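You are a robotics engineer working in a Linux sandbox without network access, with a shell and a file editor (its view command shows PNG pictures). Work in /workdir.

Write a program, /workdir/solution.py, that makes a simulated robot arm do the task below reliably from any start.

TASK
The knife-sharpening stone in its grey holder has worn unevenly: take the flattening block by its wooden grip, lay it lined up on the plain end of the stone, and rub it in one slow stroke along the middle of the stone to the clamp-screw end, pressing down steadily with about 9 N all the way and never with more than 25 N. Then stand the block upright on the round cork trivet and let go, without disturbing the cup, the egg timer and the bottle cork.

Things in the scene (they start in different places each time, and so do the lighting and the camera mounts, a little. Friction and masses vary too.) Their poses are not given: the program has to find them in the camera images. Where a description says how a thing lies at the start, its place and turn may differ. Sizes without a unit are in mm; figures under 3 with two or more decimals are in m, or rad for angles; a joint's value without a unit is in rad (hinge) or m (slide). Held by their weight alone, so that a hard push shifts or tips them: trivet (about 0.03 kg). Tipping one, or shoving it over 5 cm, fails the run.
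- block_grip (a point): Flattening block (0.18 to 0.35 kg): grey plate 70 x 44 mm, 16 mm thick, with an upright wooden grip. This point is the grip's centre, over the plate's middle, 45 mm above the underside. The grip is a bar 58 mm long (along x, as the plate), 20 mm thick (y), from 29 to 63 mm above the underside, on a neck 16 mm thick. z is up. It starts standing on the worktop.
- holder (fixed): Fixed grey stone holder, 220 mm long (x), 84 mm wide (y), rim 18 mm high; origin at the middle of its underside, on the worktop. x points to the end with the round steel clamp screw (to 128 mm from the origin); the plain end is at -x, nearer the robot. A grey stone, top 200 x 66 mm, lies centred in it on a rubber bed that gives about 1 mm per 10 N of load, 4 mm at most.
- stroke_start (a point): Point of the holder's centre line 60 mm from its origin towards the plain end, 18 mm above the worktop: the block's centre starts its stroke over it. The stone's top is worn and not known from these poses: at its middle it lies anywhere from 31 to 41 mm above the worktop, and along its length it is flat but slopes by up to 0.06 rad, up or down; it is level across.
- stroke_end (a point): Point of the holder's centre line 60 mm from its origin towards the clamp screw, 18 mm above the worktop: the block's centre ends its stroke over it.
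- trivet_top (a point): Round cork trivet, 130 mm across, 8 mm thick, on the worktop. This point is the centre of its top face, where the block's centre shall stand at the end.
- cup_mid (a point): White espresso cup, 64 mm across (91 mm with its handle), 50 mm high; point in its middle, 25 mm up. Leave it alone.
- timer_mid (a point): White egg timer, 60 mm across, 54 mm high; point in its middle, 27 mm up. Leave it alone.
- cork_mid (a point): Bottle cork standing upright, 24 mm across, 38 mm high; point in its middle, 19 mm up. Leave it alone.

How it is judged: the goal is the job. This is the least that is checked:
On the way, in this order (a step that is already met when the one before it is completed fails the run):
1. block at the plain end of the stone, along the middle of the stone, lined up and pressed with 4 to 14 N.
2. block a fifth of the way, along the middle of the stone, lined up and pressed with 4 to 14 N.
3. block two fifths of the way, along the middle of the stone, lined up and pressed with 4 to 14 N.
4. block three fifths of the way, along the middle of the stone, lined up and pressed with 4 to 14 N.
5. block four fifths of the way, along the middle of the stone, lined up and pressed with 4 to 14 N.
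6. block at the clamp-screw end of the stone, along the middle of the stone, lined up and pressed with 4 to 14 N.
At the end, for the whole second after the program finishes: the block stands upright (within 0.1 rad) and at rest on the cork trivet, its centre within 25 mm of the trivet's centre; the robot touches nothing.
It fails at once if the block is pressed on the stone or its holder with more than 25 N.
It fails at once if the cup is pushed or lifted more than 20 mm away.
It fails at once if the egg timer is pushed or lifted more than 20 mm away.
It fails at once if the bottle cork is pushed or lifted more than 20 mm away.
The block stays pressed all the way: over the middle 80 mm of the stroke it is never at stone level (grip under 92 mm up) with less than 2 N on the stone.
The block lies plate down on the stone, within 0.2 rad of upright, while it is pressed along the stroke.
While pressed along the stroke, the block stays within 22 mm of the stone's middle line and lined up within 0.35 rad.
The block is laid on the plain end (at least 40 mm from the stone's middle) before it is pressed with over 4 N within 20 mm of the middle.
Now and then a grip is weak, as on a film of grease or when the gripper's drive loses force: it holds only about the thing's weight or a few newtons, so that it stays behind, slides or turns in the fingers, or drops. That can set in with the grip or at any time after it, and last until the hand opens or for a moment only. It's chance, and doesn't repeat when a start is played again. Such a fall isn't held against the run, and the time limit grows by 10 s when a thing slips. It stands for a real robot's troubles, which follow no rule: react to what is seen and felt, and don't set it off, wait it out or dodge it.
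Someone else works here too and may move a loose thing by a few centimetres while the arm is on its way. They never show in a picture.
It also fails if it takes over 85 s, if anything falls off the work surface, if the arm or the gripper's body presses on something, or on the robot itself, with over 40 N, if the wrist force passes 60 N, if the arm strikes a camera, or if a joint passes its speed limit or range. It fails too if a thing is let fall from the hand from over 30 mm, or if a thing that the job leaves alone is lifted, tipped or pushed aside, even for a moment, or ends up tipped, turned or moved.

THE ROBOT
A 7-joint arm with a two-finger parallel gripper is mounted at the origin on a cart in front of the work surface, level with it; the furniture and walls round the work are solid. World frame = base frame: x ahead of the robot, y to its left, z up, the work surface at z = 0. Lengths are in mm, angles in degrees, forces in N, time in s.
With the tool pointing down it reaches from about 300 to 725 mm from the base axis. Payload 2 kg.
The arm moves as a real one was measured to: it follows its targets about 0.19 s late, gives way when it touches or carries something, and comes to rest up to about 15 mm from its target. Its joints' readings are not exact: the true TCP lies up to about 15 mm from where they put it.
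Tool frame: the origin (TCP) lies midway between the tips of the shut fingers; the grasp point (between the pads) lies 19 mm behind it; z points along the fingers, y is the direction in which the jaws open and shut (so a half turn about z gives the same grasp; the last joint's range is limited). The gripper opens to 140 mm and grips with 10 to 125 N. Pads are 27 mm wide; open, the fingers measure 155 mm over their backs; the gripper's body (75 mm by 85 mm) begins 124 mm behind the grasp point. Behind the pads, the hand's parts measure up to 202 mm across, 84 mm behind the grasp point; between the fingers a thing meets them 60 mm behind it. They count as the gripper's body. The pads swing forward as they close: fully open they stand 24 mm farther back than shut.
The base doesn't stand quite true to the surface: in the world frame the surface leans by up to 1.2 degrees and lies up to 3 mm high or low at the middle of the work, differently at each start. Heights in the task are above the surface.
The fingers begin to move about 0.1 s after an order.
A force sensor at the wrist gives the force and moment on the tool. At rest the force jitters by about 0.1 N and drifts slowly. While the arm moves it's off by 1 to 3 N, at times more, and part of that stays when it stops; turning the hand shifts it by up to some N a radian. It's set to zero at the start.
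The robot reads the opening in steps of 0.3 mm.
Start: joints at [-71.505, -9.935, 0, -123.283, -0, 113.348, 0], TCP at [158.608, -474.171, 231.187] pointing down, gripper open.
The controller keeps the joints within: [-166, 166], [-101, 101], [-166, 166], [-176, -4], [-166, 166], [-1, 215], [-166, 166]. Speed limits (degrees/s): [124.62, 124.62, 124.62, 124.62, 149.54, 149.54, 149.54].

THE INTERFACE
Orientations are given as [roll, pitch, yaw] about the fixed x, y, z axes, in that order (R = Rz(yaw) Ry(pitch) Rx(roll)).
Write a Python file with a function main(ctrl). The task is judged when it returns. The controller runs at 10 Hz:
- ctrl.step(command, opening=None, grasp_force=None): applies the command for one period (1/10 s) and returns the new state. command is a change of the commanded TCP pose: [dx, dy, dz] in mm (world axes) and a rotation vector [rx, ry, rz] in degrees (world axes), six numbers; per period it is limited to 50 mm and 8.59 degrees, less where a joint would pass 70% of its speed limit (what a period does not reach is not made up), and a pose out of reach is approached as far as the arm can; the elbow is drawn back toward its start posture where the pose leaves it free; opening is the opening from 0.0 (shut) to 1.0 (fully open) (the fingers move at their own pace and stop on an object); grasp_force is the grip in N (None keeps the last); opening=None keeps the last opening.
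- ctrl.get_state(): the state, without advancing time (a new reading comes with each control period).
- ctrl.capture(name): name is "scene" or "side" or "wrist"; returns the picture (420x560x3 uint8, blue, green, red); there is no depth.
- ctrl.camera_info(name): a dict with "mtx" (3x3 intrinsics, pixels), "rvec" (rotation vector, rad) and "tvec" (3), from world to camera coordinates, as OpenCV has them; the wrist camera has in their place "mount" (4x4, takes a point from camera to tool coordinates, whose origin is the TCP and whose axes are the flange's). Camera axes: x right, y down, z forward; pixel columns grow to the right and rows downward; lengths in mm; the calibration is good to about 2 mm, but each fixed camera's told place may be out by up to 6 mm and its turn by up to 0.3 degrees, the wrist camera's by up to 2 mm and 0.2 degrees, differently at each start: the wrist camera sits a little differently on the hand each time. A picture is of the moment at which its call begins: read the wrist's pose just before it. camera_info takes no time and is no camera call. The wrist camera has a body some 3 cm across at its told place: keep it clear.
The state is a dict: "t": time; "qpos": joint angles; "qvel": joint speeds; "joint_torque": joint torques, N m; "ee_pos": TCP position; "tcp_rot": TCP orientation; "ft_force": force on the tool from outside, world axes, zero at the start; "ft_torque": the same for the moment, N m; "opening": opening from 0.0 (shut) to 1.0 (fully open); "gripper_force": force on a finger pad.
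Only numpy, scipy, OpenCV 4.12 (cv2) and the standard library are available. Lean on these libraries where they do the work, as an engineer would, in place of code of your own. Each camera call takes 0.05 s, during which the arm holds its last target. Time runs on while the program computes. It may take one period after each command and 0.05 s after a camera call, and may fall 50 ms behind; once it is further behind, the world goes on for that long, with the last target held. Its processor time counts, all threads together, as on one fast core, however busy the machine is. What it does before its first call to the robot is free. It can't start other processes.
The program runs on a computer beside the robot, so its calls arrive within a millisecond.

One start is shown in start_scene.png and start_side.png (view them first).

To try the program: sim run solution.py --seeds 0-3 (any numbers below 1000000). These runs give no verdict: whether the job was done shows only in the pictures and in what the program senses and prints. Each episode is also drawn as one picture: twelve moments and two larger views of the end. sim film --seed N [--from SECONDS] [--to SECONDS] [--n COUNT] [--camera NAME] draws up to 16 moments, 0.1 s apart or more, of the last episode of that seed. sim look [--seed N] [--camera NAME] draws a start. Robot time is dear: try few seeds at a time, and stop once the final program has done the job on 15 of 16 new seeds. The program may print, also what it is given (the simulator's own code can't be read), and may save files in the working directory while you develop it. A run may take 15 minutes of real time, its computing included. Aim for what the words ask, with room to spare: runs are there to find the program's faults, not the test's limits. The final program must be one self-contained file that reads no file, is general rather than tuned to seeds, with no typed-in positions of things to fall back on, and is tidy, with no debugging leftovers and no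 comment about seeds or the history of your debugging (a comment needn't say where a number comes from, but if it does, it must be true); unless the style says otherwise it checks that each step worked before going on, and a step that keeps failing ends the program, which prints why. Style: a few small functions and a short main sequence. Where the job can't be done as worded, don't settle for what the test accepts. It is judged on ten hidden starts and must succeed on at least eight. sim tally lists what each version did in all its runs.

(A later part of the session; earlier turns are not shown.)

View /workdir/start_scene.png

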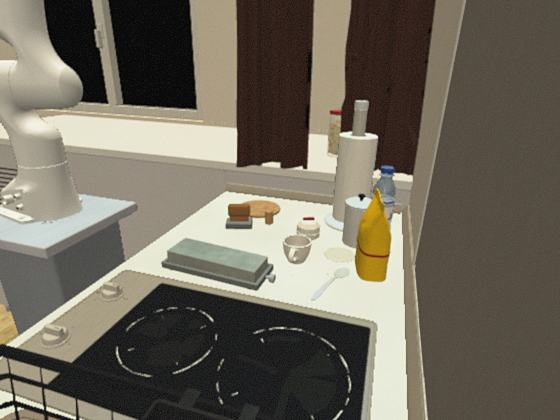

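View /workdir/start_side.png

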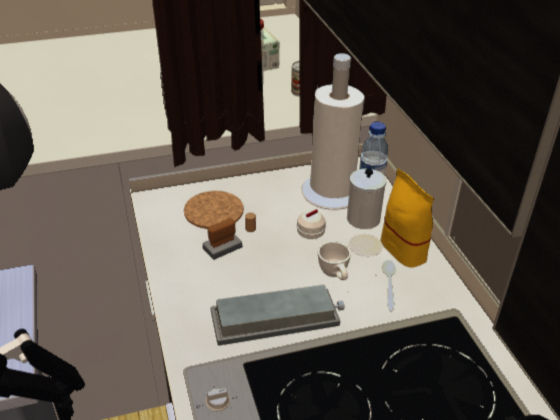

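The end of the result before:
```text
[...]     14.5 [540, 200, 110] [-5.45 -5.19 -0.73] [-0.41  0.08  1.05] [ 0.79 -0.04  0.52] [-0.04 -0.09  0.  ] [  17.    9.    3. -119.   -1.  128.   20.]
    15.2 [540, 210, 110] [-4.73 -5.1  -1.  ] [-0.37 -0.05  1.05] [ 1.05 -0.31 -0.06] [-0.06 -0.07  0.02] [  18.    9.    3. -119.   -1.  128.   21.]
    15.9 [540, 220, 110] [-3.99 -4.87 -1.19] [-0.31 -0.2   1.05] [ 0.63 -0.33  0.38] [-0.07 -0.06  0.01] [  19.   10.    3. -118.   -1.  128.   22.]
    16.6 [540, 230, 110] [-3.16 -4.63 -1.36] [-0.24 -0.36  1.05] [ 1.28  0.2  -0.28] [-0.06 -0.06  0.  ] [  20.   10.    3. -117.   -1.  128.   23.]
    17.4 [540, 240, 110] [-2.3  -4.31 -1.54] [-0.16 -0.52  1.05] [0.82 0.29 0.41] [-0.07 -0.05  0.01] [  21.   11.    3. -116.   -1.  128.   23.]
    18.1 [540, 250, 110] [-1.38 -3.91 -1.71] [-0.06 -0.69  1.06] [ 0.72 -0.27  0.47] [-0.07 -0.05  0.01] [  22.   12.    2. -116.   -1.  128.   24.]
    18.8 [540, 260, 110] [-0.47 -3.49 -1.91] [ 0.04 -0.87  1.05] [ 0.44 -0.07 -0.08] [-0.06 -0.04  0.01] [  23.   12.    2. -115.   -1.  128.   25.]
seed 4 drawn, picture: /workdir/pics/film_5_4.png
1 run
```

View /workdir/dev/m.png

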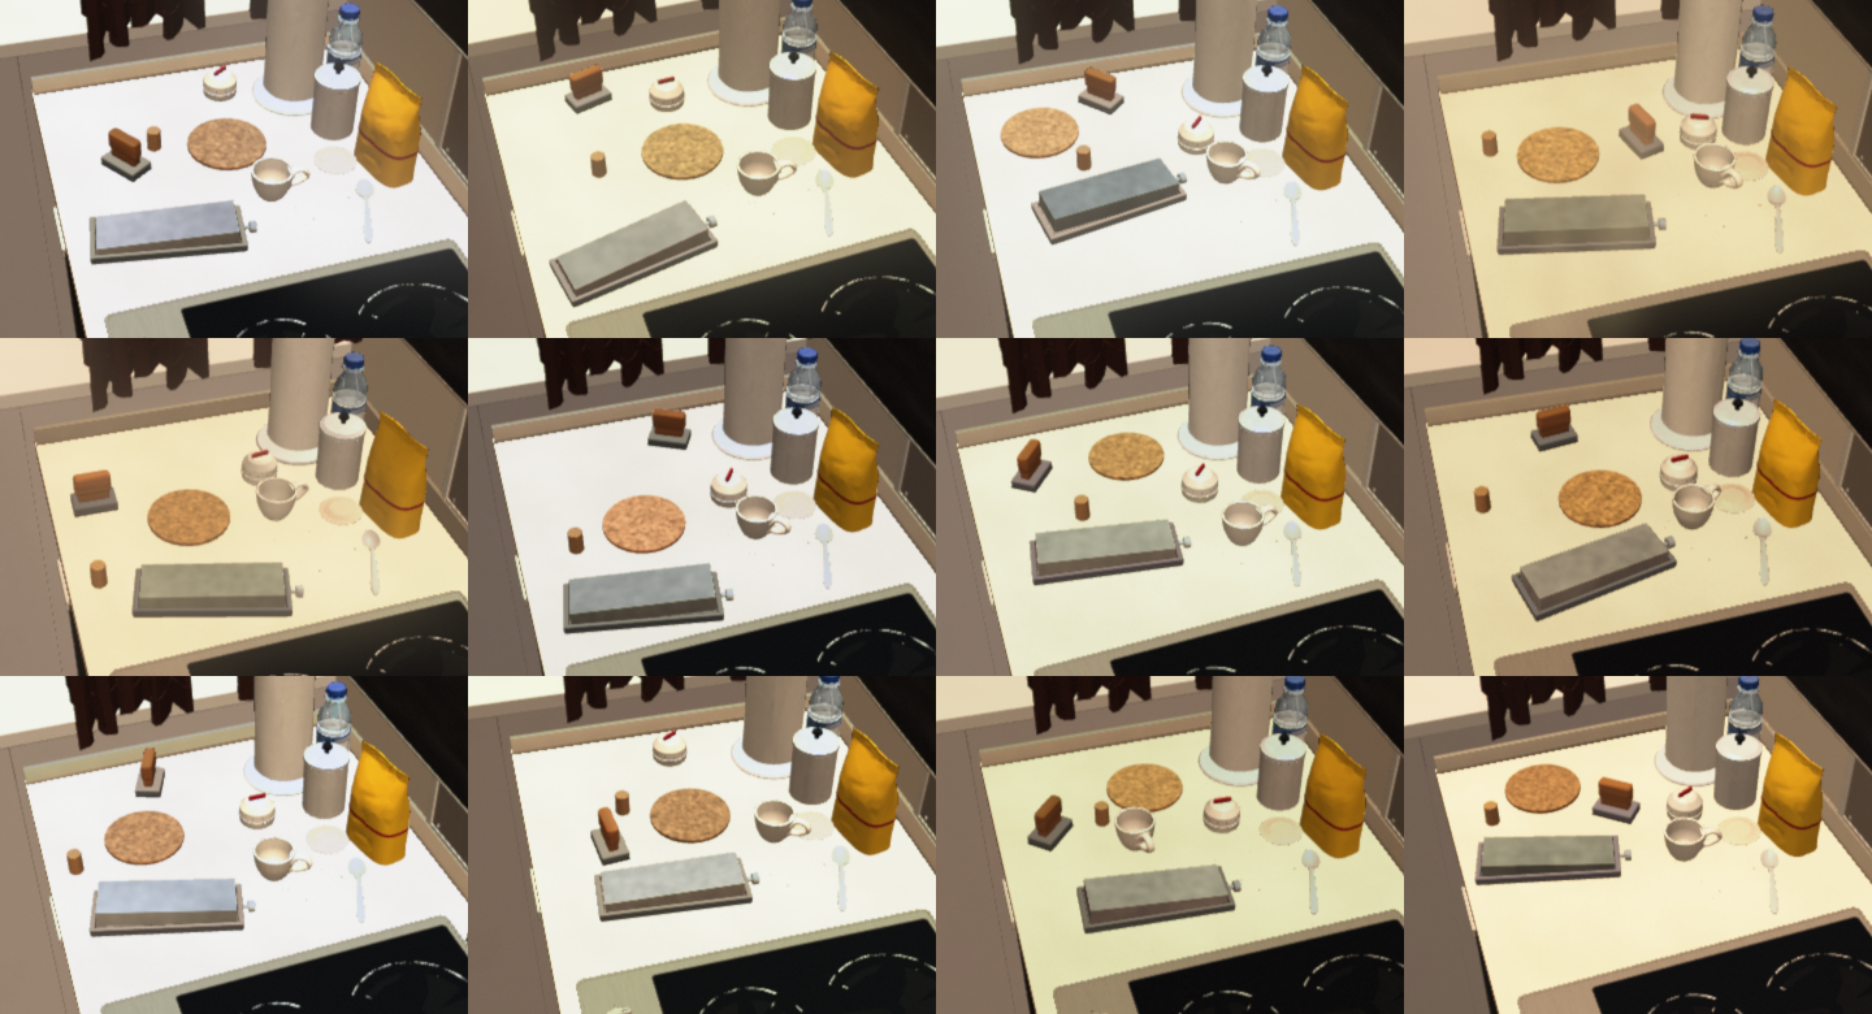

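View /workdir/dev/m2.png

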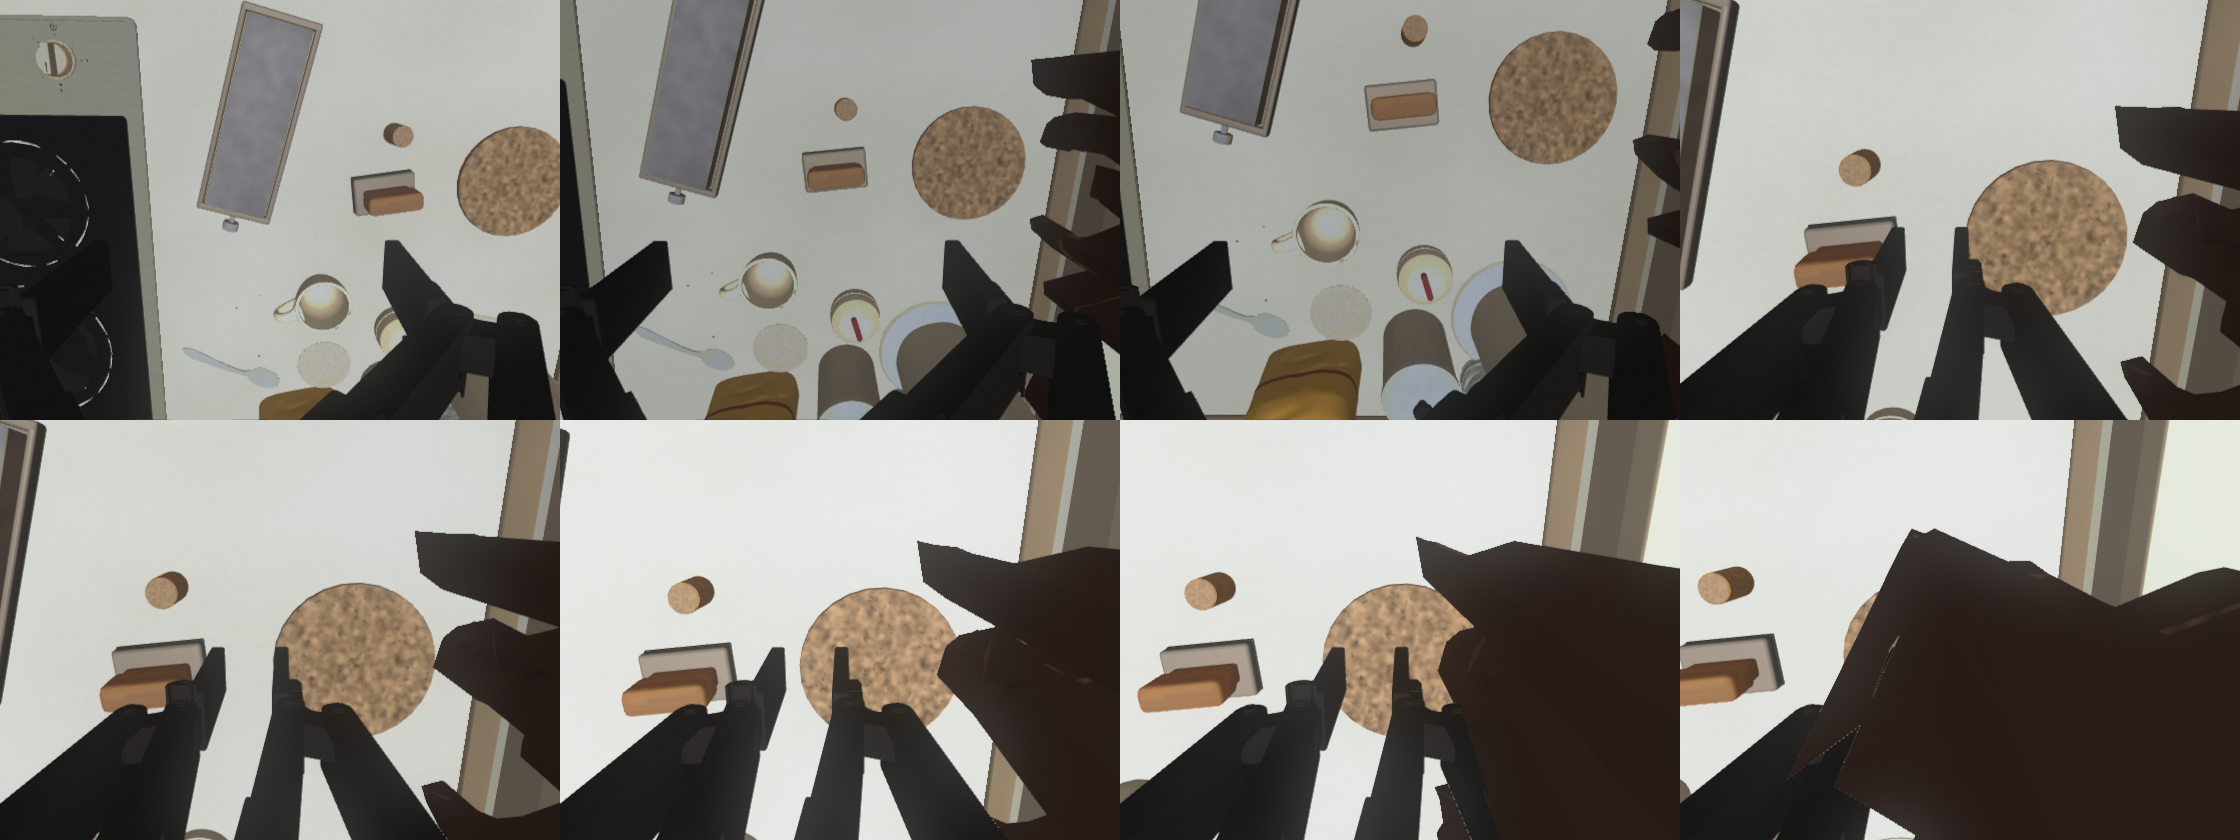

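```bash
cd /workdir; cat > dev/c.py <<'E'
import pickle,numpy as np,cv2,glob
from scipy.spatial.transform import Rotation as Rot
def Pw(w,s):
    T=np.eye(4);T[:3,:3]=Rot.from_euler('xyz',s['tcp_rot'],degrees=True).as_matrix();T[:3,3]=s['ee_pos']
    return w['mtx']@np.linalg.inv(T@w['mount'])[:3]
def Ps(c): return c['mtx']@np.c_[cv2.Rodrigues(c['rvec'])[0],c['tvec']]
def rel(im,P):
    g=np.mgrid[385:740:12,-160:325:12].reshape(2,-1).T
    h=np.c_[g,np.zeros(len(g)),np.ones(len(g))]@P.T;uv=(h[:,:2]/h[:,2:]).round().astype(int)
    uv=uv[(uv>=0).all(1)&(uv<[560,420]).all(1)]
    L=np.log(im.astype('f4')+4);v=L[uv[:,1],uv[:,0]]
    B=lambda u,w:np.stack([u*0+1,u,w,u*u,u*w,w*w],-1)
    A=B(uv[:,0]/280-1,uv[:,1]/280-.75)
    k=np.abs(v-np.percentile(v,75,axis=0)).max(1)<.15
    for _ in range(3):
        c=np.linalg.lstsq(A[k],v[k],rcond=None)[0];k=np.abs(v-A@c).max(1)<.05
    y,x=np.mgrid[:420,:560]
    return L-B(x/280-1,y/280-.75)@c
rows=[]
for f in sorted(glob.glob('dev/[ab]_*.pkl')):
    D=pickle.load(open(f,'rb'));r=[]
    for im,P in [(D['side'],Ps(D['info']['side'])),(D['shots'][0][1],Pw(D['info']['wrist'],D['shots'][0][0]))]:
        d=rel(im,P);l=d.mean(2);w=d[...,2]-d[...,0]
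        r+=[cv2.applyColorMap(np.clip(-l*160+32,0,255).astype('u1'),cv2.COLORMAP_TURBO),cv2.applyColorMap(np.clip(w*200+50,0,255).astype('u1'),cv2.COLORMAP_TURBO)]
    rows.append(np.hstack(r))
bar=cv2.applyColorMap(np.tile(np.linspace(0,255,2240).astype('u1'),(30,1)),cv2.COLORMAP_TURBO)
for v in range(0,256,16): cv2.putText(bar,f'{-(v-32)/160:.1f}|{(v-50)/200:.2f}',(int(v*8.75),20),0,.5,(255,255,255))
cv2.imwrite('dev/m.png',np.vstack(rows+[bar]))
F=np.array([l[2]['ft_force'] for l in D['log']]);print(np.abs(F).max(0),np.abs(F).max(1).argmax())
E
python3 dev/c.py
```

View /workdir/dev/m.png

```text
[3.37829016 2.44213466 3.26838317] 30
```

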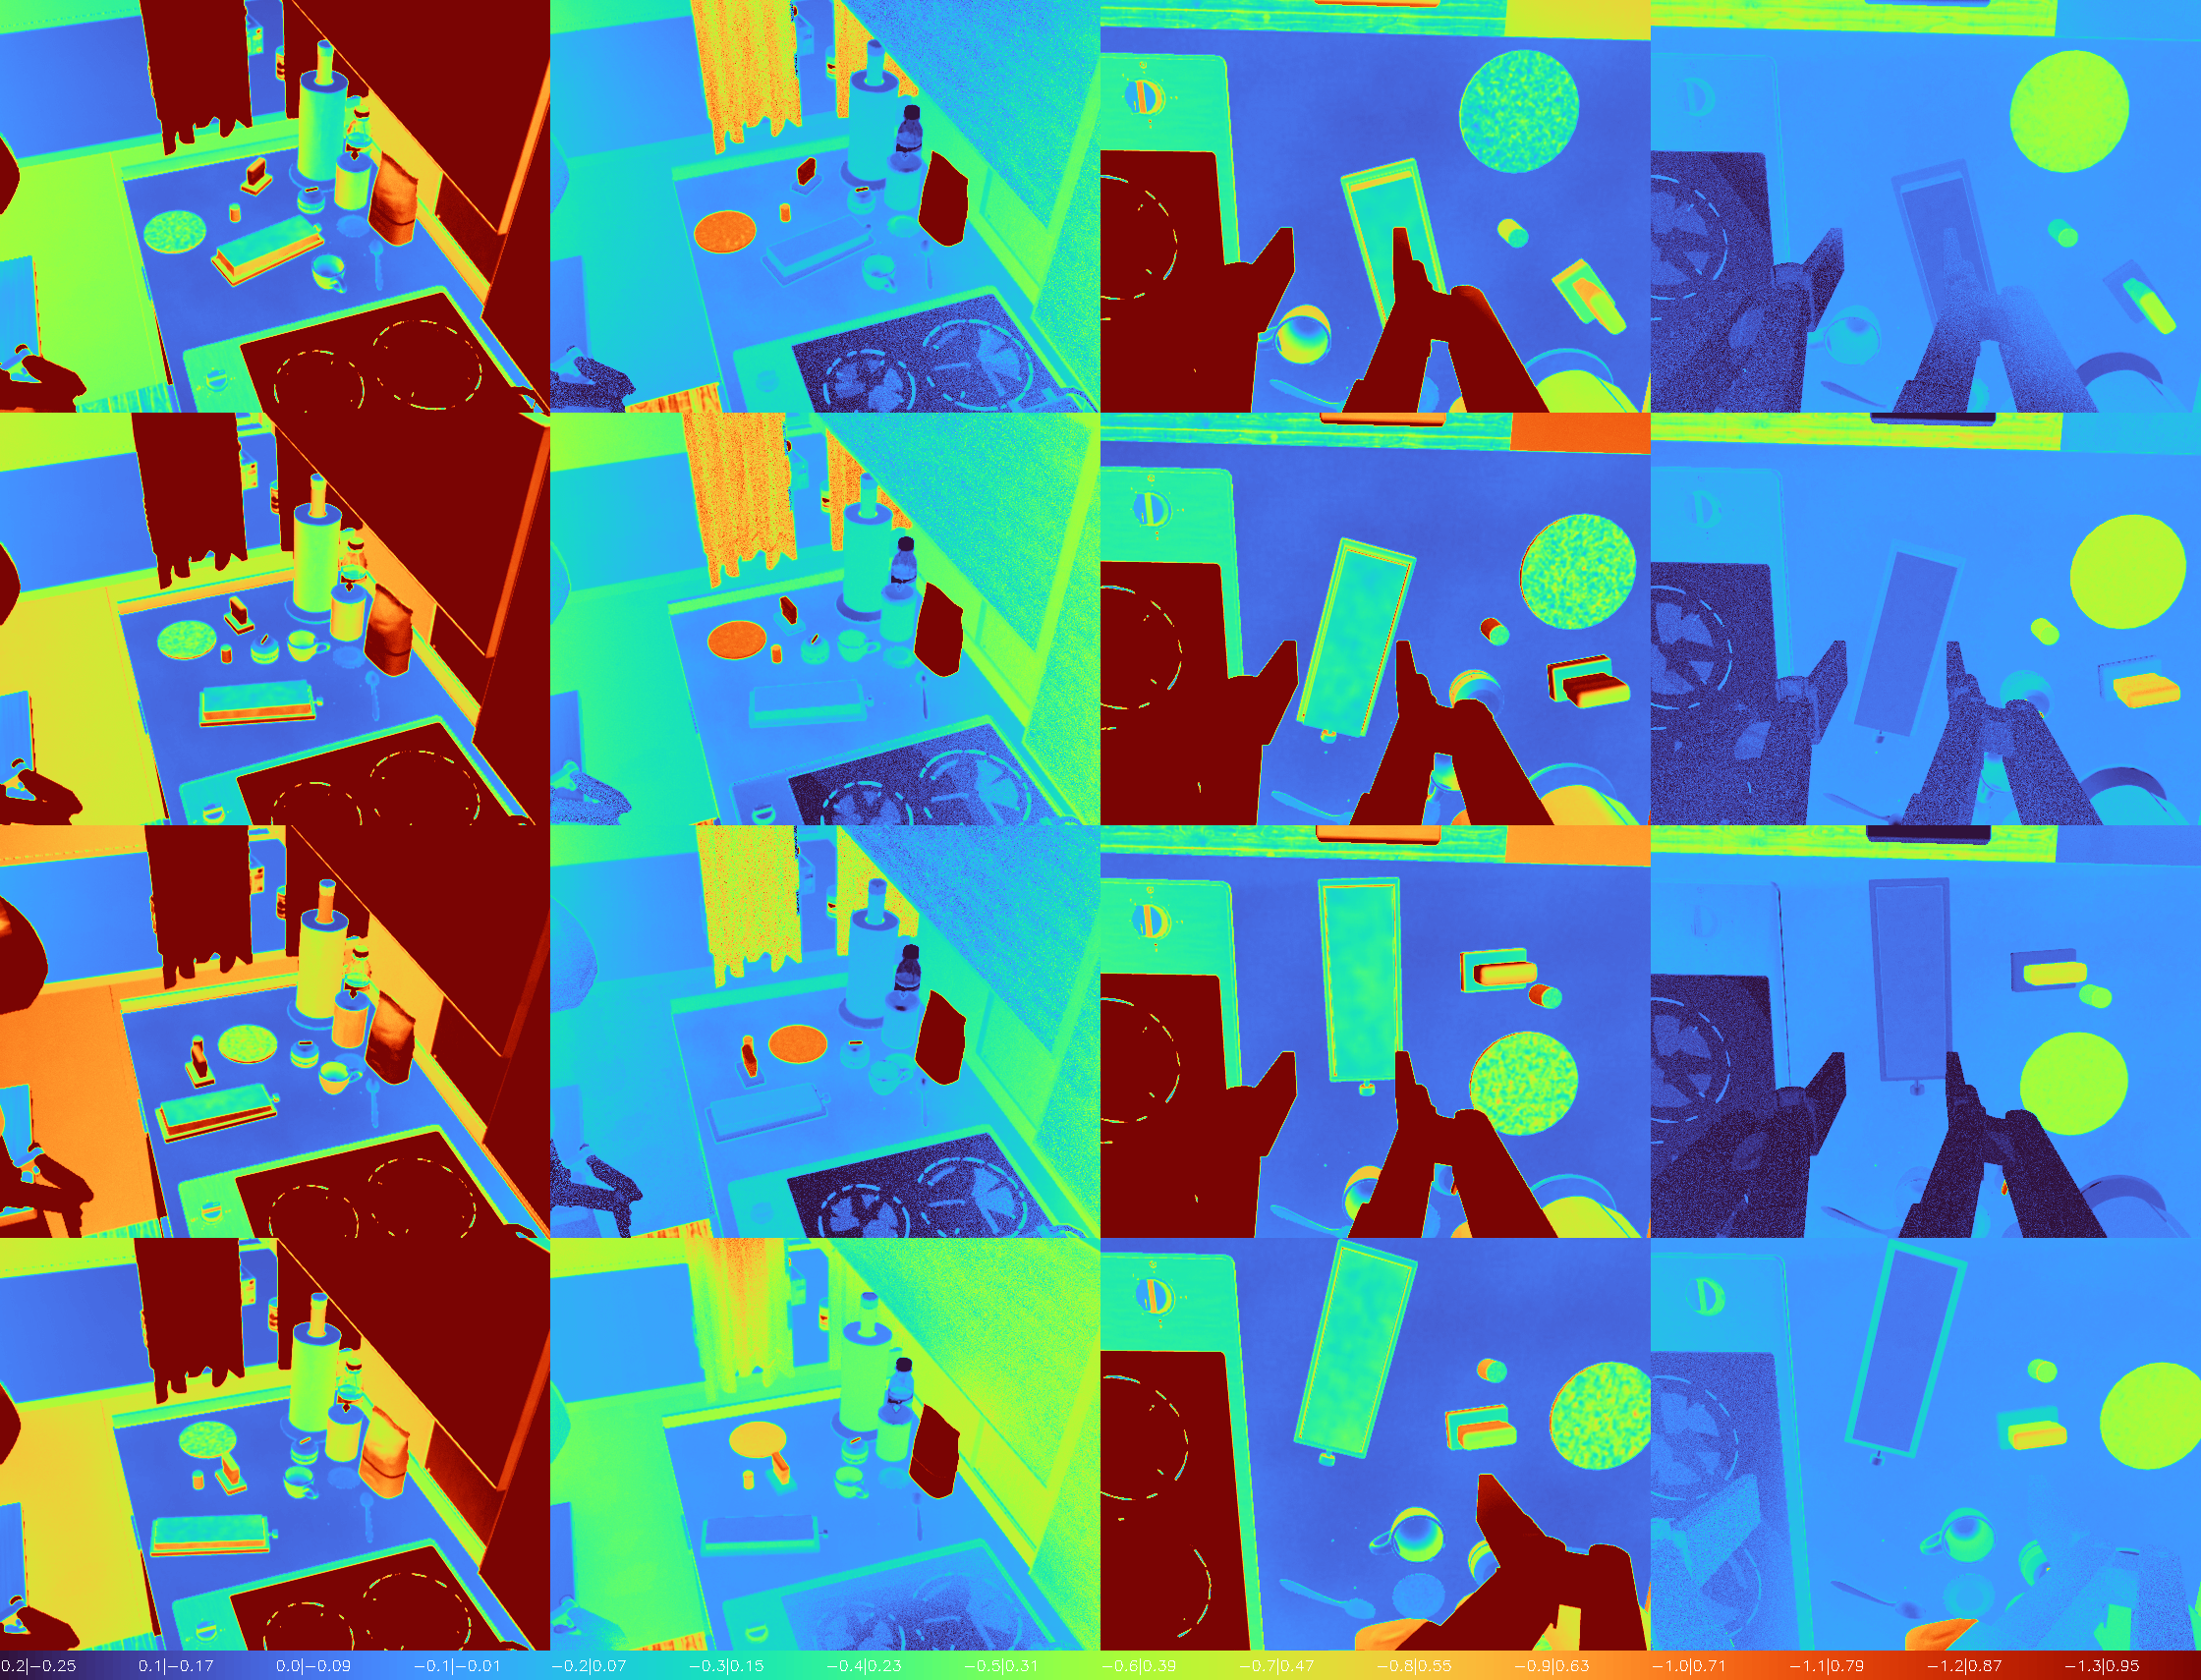

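```bash
cd /workdir; cat > solution.py <<'E'
"""Rub the flattening block once along the stone, then stand it on the trivet.

Units are mm, degrees, N and s. The pose of a thing is [x, y, z, yaw] of the middle of its underside.
"""
from collections import deque, namedtuple
from itertools import product

import cv2
import numpy as np
from scipy.optimize import minimize
from scipy.spatial.transform import Rotation as Rot

UP = np.array([0.0, 0.0, 1.0])
WORK_AREA = ((375, 745), (-165, 325))  # x and y range of the free worktop
STROKE_HALF, STROKE_SPEED, PRESS = 60.0, 12.0, 9.0
GRASP_HEIGHT = 21.0  # fingertips above the block's underside
CARRY_HEIGHT = 75.0  # block's underside above the worktop
JAWS_CLEAR, GRIP_FORCE = 52.0, 80.0


class Retry(Exception):
    """A step did not work and may be tried again."""


# ---------------------------------------------------------------- seeing

def box(length, width, bottom, top):
    return np.array(list(product((-length / 2, length / 2), (-width / 2, width / 2), (bottom, top))))


def disc(radius, height):
    angles = np.linspace(0, 2 * np.pi, 40, endpoint=False)
    return np.array([(radius * np.cos(a), radius * np.sin(a), z) for a in angles for z in (0, height)])


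# parts: convex (corners, colour), later ones hiding earlier ones; yaws: turns to start a search from
Shape = namedtuple("Shape", "name parts yaws")
BAR = np.vstack([box(58, 13, 33, 59), box(51, 20, 33, 59), box(51, 13, 29, 63)])
BLOCK = Shape("block", [(box(70, 44, 0, 16), "grey"), (box(44, 16, 16, 30), "brown"), (BAR, "brown")],
              (0, 45, 90, 135))
HOLDER = Shape("holder", [(box(220, 84, 0, 18), "grey"), (box(200, 66, 18, 36), "grey")], (-25, 0, 25))
TRIVET = Shape("trivet", [(disc(65, 8), "brown")], (0,))


def turn(yaw):
    return Rot.from_euler("z", yaw, degrees=True)


def place(points, pose):
    """Points given in a thing's frame, in the world frame."""
    c, s = np.cos(np.radians(pose[3])), np.sin(np.radians(pose[3]))
    return np.asarray(points) @ [[c, s, 0], [-s, c, 0], [0, 0, 1]] + pose[:3]


def ramp(value, zero, one):
    return np.clip((value - zero) / (one - zero), 0, 1)


def area_grid(spacing):
    return np.array(list(product(*(np.arange(*limits, spacing) for limits in WORK_AREA), [0.0])))


class View:
    """One picture as maps of the evidence (-1 to 1) for grey and for brown things."""
    ZOOM = 2

    def __init__(self, image, projection, brown_from):
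        self.projection = projection
        colour = np.log(image.astype(np.float32) + 4)
        colour -= self.worktop_colour(colour)
        self.light = colour.mean(2)
        solid = ramp(self.light, -0.08, -0.24)
        seen = ramp(self.light, -1.7, -1.3)  # the fingers and the curtain are nearly black
        brown = ramp(colour[..., 2] - colour[..., 0], brown_from - 0.07, brown_from + 0.07)
        maps = {"grey": 2 * solid * (1 - brown) - 1, "brown": 2 * brown - 1}
        self.maps = {name: cv2.resize(seen * m + 0.2 * (1 - seen), None, fx=self.ZOOM, fy=self.ZOOM)
                     for name, m in maps.items()}

    def pixels(self, points):
        h = points @ self.projection[:, :3].T + self.projection[:, 3]
        return h[:, :2] / np.maximum(h[:, 2:], 1)

    def sample(self, picture, points):
        """The picture's values at world points; 0 outside it."""
        zoom = picture.shape[0] / self.light.shape[0]
        uv = ((self.pixels(points) + 0.5) * zoom - 0.5).astype(np.float32)
        return cv2.remap(picture, uv[None], None, cv2.INTER_LINEAR)[0]

    def worktop_colour(self, colour):
        """A smooth picture of the bare worktop, to take the lighting out."""
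        height, width = colour.shape[:2]
        uv = self.pixels(area_grid(8)).round().astype(int)
        uv = uv[((uv >= 0) & (uv < (width, height))).all(1)]
        if len(uv) < 30:
            raise Retry("the worktop is not in view")
        values = colour[uv[:, 1], uv[:, 0]]

        def terms(u, v):
            u, v = u / width - 0.5, v / height - 0.5
            return np.stack([np.ones_like(u), u, v, u * u, u * v, v * v], -1)

        a = terms(*uv.T)
        level = np.percentile(values, 88, axis=0)
        bare = np.abs(values - level).max(1) < 0.15
        for _ in range(3):
            fit = np.linalg.solve(a[bare].T @ a[bare] + 0.02 * np.eye(6), a[bare].T @ (values[bare] - level))
            bare = np.abs(values - level - a @ fit).max(1) < 0.05
        coarse = terms(*np.meshgrid(np.arange(4.5, width, 10), np.arange(4.5, height, 10))) @ fit + level
        return cv2.resize(coarse.astype(np.float32), (width, height))

    def outline(self, points):
        return cv2.convexHull(((self.pixels(points) + 0.5) * self.ZOOM - 0.5).round().astype(np.int32))

    def ignore(self, points):
        for picture in self.maps.values():
            cv2.fillConvexPoly(picture, self.outline(points), 0)

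    def match(self, shape, pose):
        """The evidence summed over the shape's silhouette, and the silhouette's area."""
        outlines = [self.outline(place(corners, pose)) for corners, _ in shape.parts]
        x, y, w, h = cv2.boundingRect(np.vstack(outlines))
        rows, columns = slice(max(y, 0), max(y + h, 0)), slice(max(x, 0), max(x + w, 0))
        total = area = 0.0
        for name, picture in self.maps.items():
            patch = picture[rows, columns]
            if patch.size and any(colour == name for _, colour in shape.parts):
                mask = np.zeros(patch.shape, np.uint8)
                for outline, (_, colour) in zip(outlines, shape.parts):
                    cv2.fillConvexPoly(mask, outline - (columns.start, rows.start), int(colour == name))
                count = cv2.countNonZero(mask)
                total, area = total + cv2.mean(patch, mask)[0] * count, area + count
        return total, max(area, 1.0)


def refine(view, shape, pose, free, tolerance=0.2):
    """Adjust the listed entries of a pose to fit the picture; returns the pose and the fit's quality."""
    def varied(values):
        result = np.array(pose, float)
        result[free] += values
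        return result

    simplex = np.vstack([np.zeros(len(free)), 6 * np.eye(len(free))])
    best = minimize(lambda v: -view.match(shape, varied(v))[0], simplex[0], method="Nelder-Mead",
                    options=dict(initial_simplex=simplex, xatol=tolerance, fatol=np.inf, maxfev=250))
    total, area = view.match(shape, varied(best.x))
    return varied(best.x), total / area


def find(view, shape, near=None, fit_height=False, quality=0.6):
    """Search the work area, or the surroundings of a pose, for a shape."""
    corners, colour = shape.parts[-1]
    spots = area_grid(8 if shape is BLOCK else 16)
    if near is not None:
        spots = spots[np.linalg.norm(spots[:, :2] - near[:2], axis=1) < 70] + near[2] * UP
    spots = spots[view.sample(view.maps[colour], spots + corners.mean(0)) > 0.1]
    guesses = sorted(([*spot, yaw] for spot in spots for yaw in shape.yaws), key=lambda g: -view.match(shape, g)[0])
    free = [0, 1, 3] if len(shape.yaws) > 1 else [0, 1]
    fits = [refine(view, shape, guess, free, 1.0)[0] for guess in guesses[:3]]
    if fits:
        pose = max(fits, key=lambda fit: view.match(shape, fit)[0])
        for _ in range(2):
            pose, found = refine(view, shape, pose, free + [2] * fit_height)
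        print('find', shape.name, pose.round(1), round(found, 2))
        if found >= quality:
            return pose
    raise Retry(f"the {shape.name} is not to be seen")


def side_view(ctrl):
    info = ctrl.camera_info("side")
    rotation = Rot.from_rotvec(np.ravel(info["rvec"])).as_matrix()
    return View(ctrl.capture("side"), info["mtx"] @ np.c_[rotation, np.ravel(info["tvec"])], 0.45)


def wrist_view(arm):
    info = arm.ctrl.camera_info("wrist")
    hand = np.eye(4)
    hand[:3, :3], hand[:3, 3] = arm.rot.as_matrix(), arm.pos
    return View(arm.ctrl.capture("wrist"), info["mtx"] @ np.linalg.inv(hand @ info["mount"])[:3], 0.27)


# ---------------------------------------------------------------- moving

def pointing_down(yaw):
    return Rot.from_euler("xyz", [180, 0, yaw], degrees=True)


class Arm:
    """Follows goal poses, and trims its commands so that the measured pose gets there."""

    def __init__(self, ctrl):
        self.ctrl = ctrl
        self.read(ctrl.get_state())
        self.goal = self.sent = (self.pos, self.rot)
        self.recent_goals = deque([self.goal] * 3, maxlen=3)  # the arm is two periods late
        self.trim = np.zeros(6)
        self.forces = deque([self.force], maxlen=8)
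        self.jaws_goal = 140.0

    def read(self, state):
        self.time, self.pos, self.force = state["t"], np.array(state["ee_pos"]), np.array(state["ft_force"])
        self.rot = Rot.from_euler("xyz", state["tcp_rot"], degrees=True)
        self.jaws = 140 * state["opening"]

    def error(self, pos, rot):
        return np.r_[pos - self.pos, (rot * self.rot.inv()).as_rotvec(degrees=True)]

    def step(self, pos, rot, pressing=False):
        """One control period. While pressing, the height is left to the caller."""
        change = 0.25 * np.clip(self.error(*self.recent_goals[0]), -4, 4)
        change[2] *= not pressing
        self.trim = np.clip(self.trim + change, [-30] * 3 + [-6] * 3, [30] * 3 + [6] * 3)
        target = (pos + self.trim[:3], Rot.from_rotvec(self.trim[3:], degrees=True) * rot)
        command = np.r_[target[0] - self.sent[0], (target[1] * self.sent[1].inv()).as_rotvec(degrees=True)]
        self.read(self.ctrl.step(command, self.jaws_goal / 140, GRIP_FORCE))
        self.goal, self.sent = (np.array(pos), rot), target
        self.recent_goals.append(self.goal)
        self.forces.append(self.force)

    def wait(self, periods):
        for _ in range(periods):
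            self.step(*self.goal)

    def move(self, pos, rot=None, speed=200.0, watch=None):
        start, start_rot = self.goal
        rotation = np.zeros(3) if rot is None else (rot * start_rot.inv()).as_rotvec(degrees=True)
        periods = int(10 * max(np.linalg.norm(pos - start) / speed, np.linalg.norm(rotation) / 50)) + 4
        for u in (1 - np.cos(np.linspace(0, np.pi, periods + 1)[1:])) / 2:
            self.step(start + u * (pos - start), Rot.from_rotvec(u * rotation, degrees=True) * start_rot)
            if watch:
                watch()

    def settle(self, tolerance=1.5):
        for period in range(15):
            self.wait(1)
            if period >= 2 and np.linalg.norm(self.error(*self.goal)[:3]) < tolerance:
                break

    def set_jaws(self, width):
        self.jaws_goal = width
        self.wait(6)


def main(ctrl):
    np.set_printoptions(precision=1, suppress=True, linewidth=200)
    arm = Arm(ctrl)
    view = side_view(ctrl)
    holder, trivet, block = (find(view, s) for s in (HOLDER, TRIVET, BLOCK))
    arm.move(np.array([400, -260, 260.]), pointing_down(-35), 300)
    arm.move(holder[:3] + [15, -18, 260], pointing_down(0), 300)
    arm.wait(4)
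    holder = find(wrist_view(arm), HOLDER, holder, True)
    arm.jaws_goal = JAWS_CLEAR
    arm.move(block[:3] + [0, 0, 135], Rot.from_euler("x", 35, degrees=True) * pointing_down(90))
    arm.wait(4)
    block = find(wrist_view(arm), BLOCK, block, True)
    yaw = (block[3] + 55) % 180 - 55
    arm.move(block[:3] + 90 * UP, pointing_down(yaw))
    arm.settle()
    print(arm.time, arm.error(*arm.goal))
    try:
        block = find(wrist_view(arm), BLOCK, block, True)
    except Retry as e:
        print(e)
    yaw = (block[3] - yaw + 90) % 180 - 90 + yaw
    arm.move(block[:3] + GRASP_HEIGHT * UP, pointing_down(yaw), 60)
    arm.settle()
    print(arm.time, arm.error(*arm.goal))
    ctrl.capture("wrist")
    arm.set_jaws(0)
    print('jaws', arm.jaws)
    ctrl.capture("wrist")
    arm.move(block[:3] + (GRASP_HEIGHT + CARRY_HEIGHT) * UP, None, 80)
    ctrl.capture("wrist")
    start = place([-60, 0, 0], holder)
    arm.move(start + (GRASP_HEIGHT + CARRY_HEIGHT) * UP, pointing_down(holder[3]))
    arm.settle()
    ctrl.capture("wrist")
    arm.move(start + (GRASP_HEIGHT + 50) * UP, None, 60)
    arm.wait(8)
    zero = np.mean(arm.forces, 0)
    z = arm.goal[0][2]
    print('land', arm.time)
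    while arm.force[2] - zero[2] < 3 and z > 30:
        z -= 1.2
        arm.step(np.r_[start[:2], z], arm.goal[1], True)
    for i in range(130):
        z += np.clip(0.15 * (arm.force[2] - zero[2] - PRESS), -1.2, 1.2)
        x = np.clip(-60 + 1.2 * (i - 20), -60, 60)
        arm.step(np.r_[place([x, 0, 0], holder)[:2], z], arm.goal[1], True)
        if i % 40 == 0:
            ctrl.capture("wrist")
    arm.move(place([60, 0, GRASP_HEIGHT + CARRY_HEIGHT], holder), None, 60)
    arm.move(trivet[:3] + (GRASP_HEIGHT + CARRY_HEIGHT) * UP, pointing_down(80))
    arm.settle()
    ctrl.capture("wrist")
E
cat > dev/harness.txt <<'E'

_main = main
def main(ctrl):
    import pickle, traceback
    class W:
        def __init__(s): s.log=[]; s.shots=[]
        def step(s,c,o=None,f=None):
            st=ctrl.step(c,o,f); s.log.append((np.array(c),st)); return st
        def get_state(s): return ctrl.get_state()
        def camera_info(s,n): return ctrl.camera_info(n)
        def capture(s,n):
            st=ctrl.get_state(); im=ctrl.capture(n); s.shots.append((n,st,im)); return im
    w=W(); info={n:ctrl.camera_info(n) for n in ('side','wrist','scene')}
    key=int(abs(info['side']['tvec'][0])*100); print('key',key)
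    try: _main(w)
    except Exception: print(traceback.format_exc())
    w.capture('side'); w.capture('wrist')
    pickle.dump(dict(info=info,log=w.log,shots=w.shots),open(f'/workdir/dev/r_{key}.pkl','wb'))
E
cat > dev/off.py <<'E'
import sys,pickle,glob,time,numpy as np,cv2
sys.path.insert(0,'/workdir')
import solution as S
from scipy.spatial.transform import Rotation as Rot
class C:
    def __init__(s,info,im): s.i,s.im=info,im
    def camera_info(s,n): return s.i[n]
    def capture(s,n): return s.im
class A: pass
def fake(D,st,im):
    a=A();a.ctrl=C(D['info'],im);a.pos=st['ee_pos'];a.rot=Rot.from_euler('xyz',st['tcp_rot'],degrees=True);return a
def wv(D,st,im): return S.wrist_view(fake(D,st,im))
def draw(v,im,items):
    o=cv2.resize(im,None,fx=2,fy=2)
    for sh,p in items:
        for c,_ in sh.parts: cv2.polylines(o,[v.outline(S.place(c,p))],True,(255,0,255))
    return o
if __name__=='__main__':
  out=[]
  for f in sorted(glob.glob('dev/[ab]_*.pkl')):
    D=pickle.load(open(f,'rb'));t=time.time();v=S.side_view(C(D['info'],D['side']));print(f,time.time()-t)
    it=[(s,S.find(v,s)) for s in (S.HOLDER,S.TRIVET,S.BLOCK)];print(time.time()-t)
    out.append(draw(v,D['side'],it)[280:680,200:800])
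    for st,im in D['shots'][:4]:
        t=time.time();w=wv(D,st,im)
        for s,p in it:
            try:S.find(w,s,p,True)
            except S.Retry as e: print(e)
        print(' ',time.time()-t)
  cv2.imwrite('dev/m.png',np.vstack([np.hstack(out[:2]),np.hstack(out[2:])]))
E
OMP_NUM_THREADS=1 python3 dev/off.py
```

View /workdir/dev/m.png

```text
dev/a_57763.pkl 0.029901981353759766
find holder [608.1   6.8   0.   13.6] 0.93
find trivet [442.6 131.    0.    0. ] 0.83
find block [651.2 225.8   0.   43.1] 0.75
0.35575056076049805
find holder [612.9 -11.1   6.9  13.7] 0.75
find trivet [450.1 121.3  -9.    0. ] 0.97
find block [664.  211.3  -1.1  39.2] 0.58
the block is not to be seen
  0.25776195526123047
find holder [611.5 -13.4   4.3  13.7] 0.81
find trivet [448.4 119.9   1.9   0. ] 0.99
find block [663.7 215.7   1.2  36.7] 0.56
the block is not to be seen
  0.2848775386810303
find holder [611.2  -8.8   6.3  14.1] 0.97
find trivet [446.9 122.8   1.5   0. ] 0.99
find block [ 6.639e+02  2.181e+02 -6.000e-01  3.660e+01] 0.52
the block is not to be seen
  0.2672407627105713
find holder [611.7  -5.2  12.7  14.1] 0.65
find trivet [448.4 123.3   1.6   0. ] 0.98
find block [605.9 199.8  86.   29.9] 0.35
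the block is not to be seen
  0.41669702529907227
dev/a_58248.pkl 0.015458822250366211
find holder [574.7 -40.1   0.  -13.5] 0.93
find trivet [492.7 213.6   0.    0. ] 0.87
find block [618.1 232.7   0.   97.7] 0.71
0.3365776538848877
find holder [576.4 -65.3   3.3 -16.2] 0.98
find trivet [504.9 194.1 -12.5   0. ] 0.99
find block [631.1 205.   -5.9  98.2] 0.83
  0.258669376373291
find holder [574.5 -64.6   5.3 -17.2] 0.98
find trivet [501.8 191.8  -1.8   0. ] 0.99
find block [6.293e+02 2.057e+02 1.000e-01 9.900e+01] 0.67
  0.28805088996887207
find holder [572.9 -60.7   7.9 -16.5] 0.99
find trivet [500.6 194.7  -3.2   0. ] 0.99
find block [628.2 208.9  -2.9  99.6] 0.88
  0.2657601833343506
find holder [576.1 -62.    1.  -16.3] 0.82
find trivet [501.8 195.2  -1.3   0. ] 0.99
find block [607.9 181.5  57.5  81.3] 0.26
the block is not to be seen
  0.4011826515197754
dev/a_58518.pkl 0.01869511604309082
find holder [301.6 -64.8   0.    8.1] 0.77
find trivet [612.7 148.6   0.    0. ] 0.79
find block [489.2  75.    0.   90.2] 0.65
0.34021949768066406
Traceback (most recent call last):
  File "/workdir/dev/off.py", line 27, in <module>
    try:S.find(w,s,p,True)
        ~~~~~~^^^^^^^^^^^^
  File "/workdir/solution.py", line 155, in find
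    spots = spots[view.sample(view.maps[colour], spots + corners.mean(0)) > 0.1]
                  ~~~~~~~~~~~^^^^^^^^^^^^^^^^^^^^^^^^^^^^^^^^^^^^^^^^^^^^
  File "/workdir/solution.py", line 87, in sample
    return cv2.remap(picture, uv[None], None, cv2.INTER_LINEAR)[0]
           ~~~~~~~~~^^^^^^^^^^^^^^^^^^^^^^^^^^^^^^^^^^^^^^^^^^^
cv2.error: OpenCV(4.12.0) /io/opencv/modules/imgproc/src/imgwarp.cpp:1703: error: (-215:Assertion failed) !_map1.empty() in function 'remap'
```

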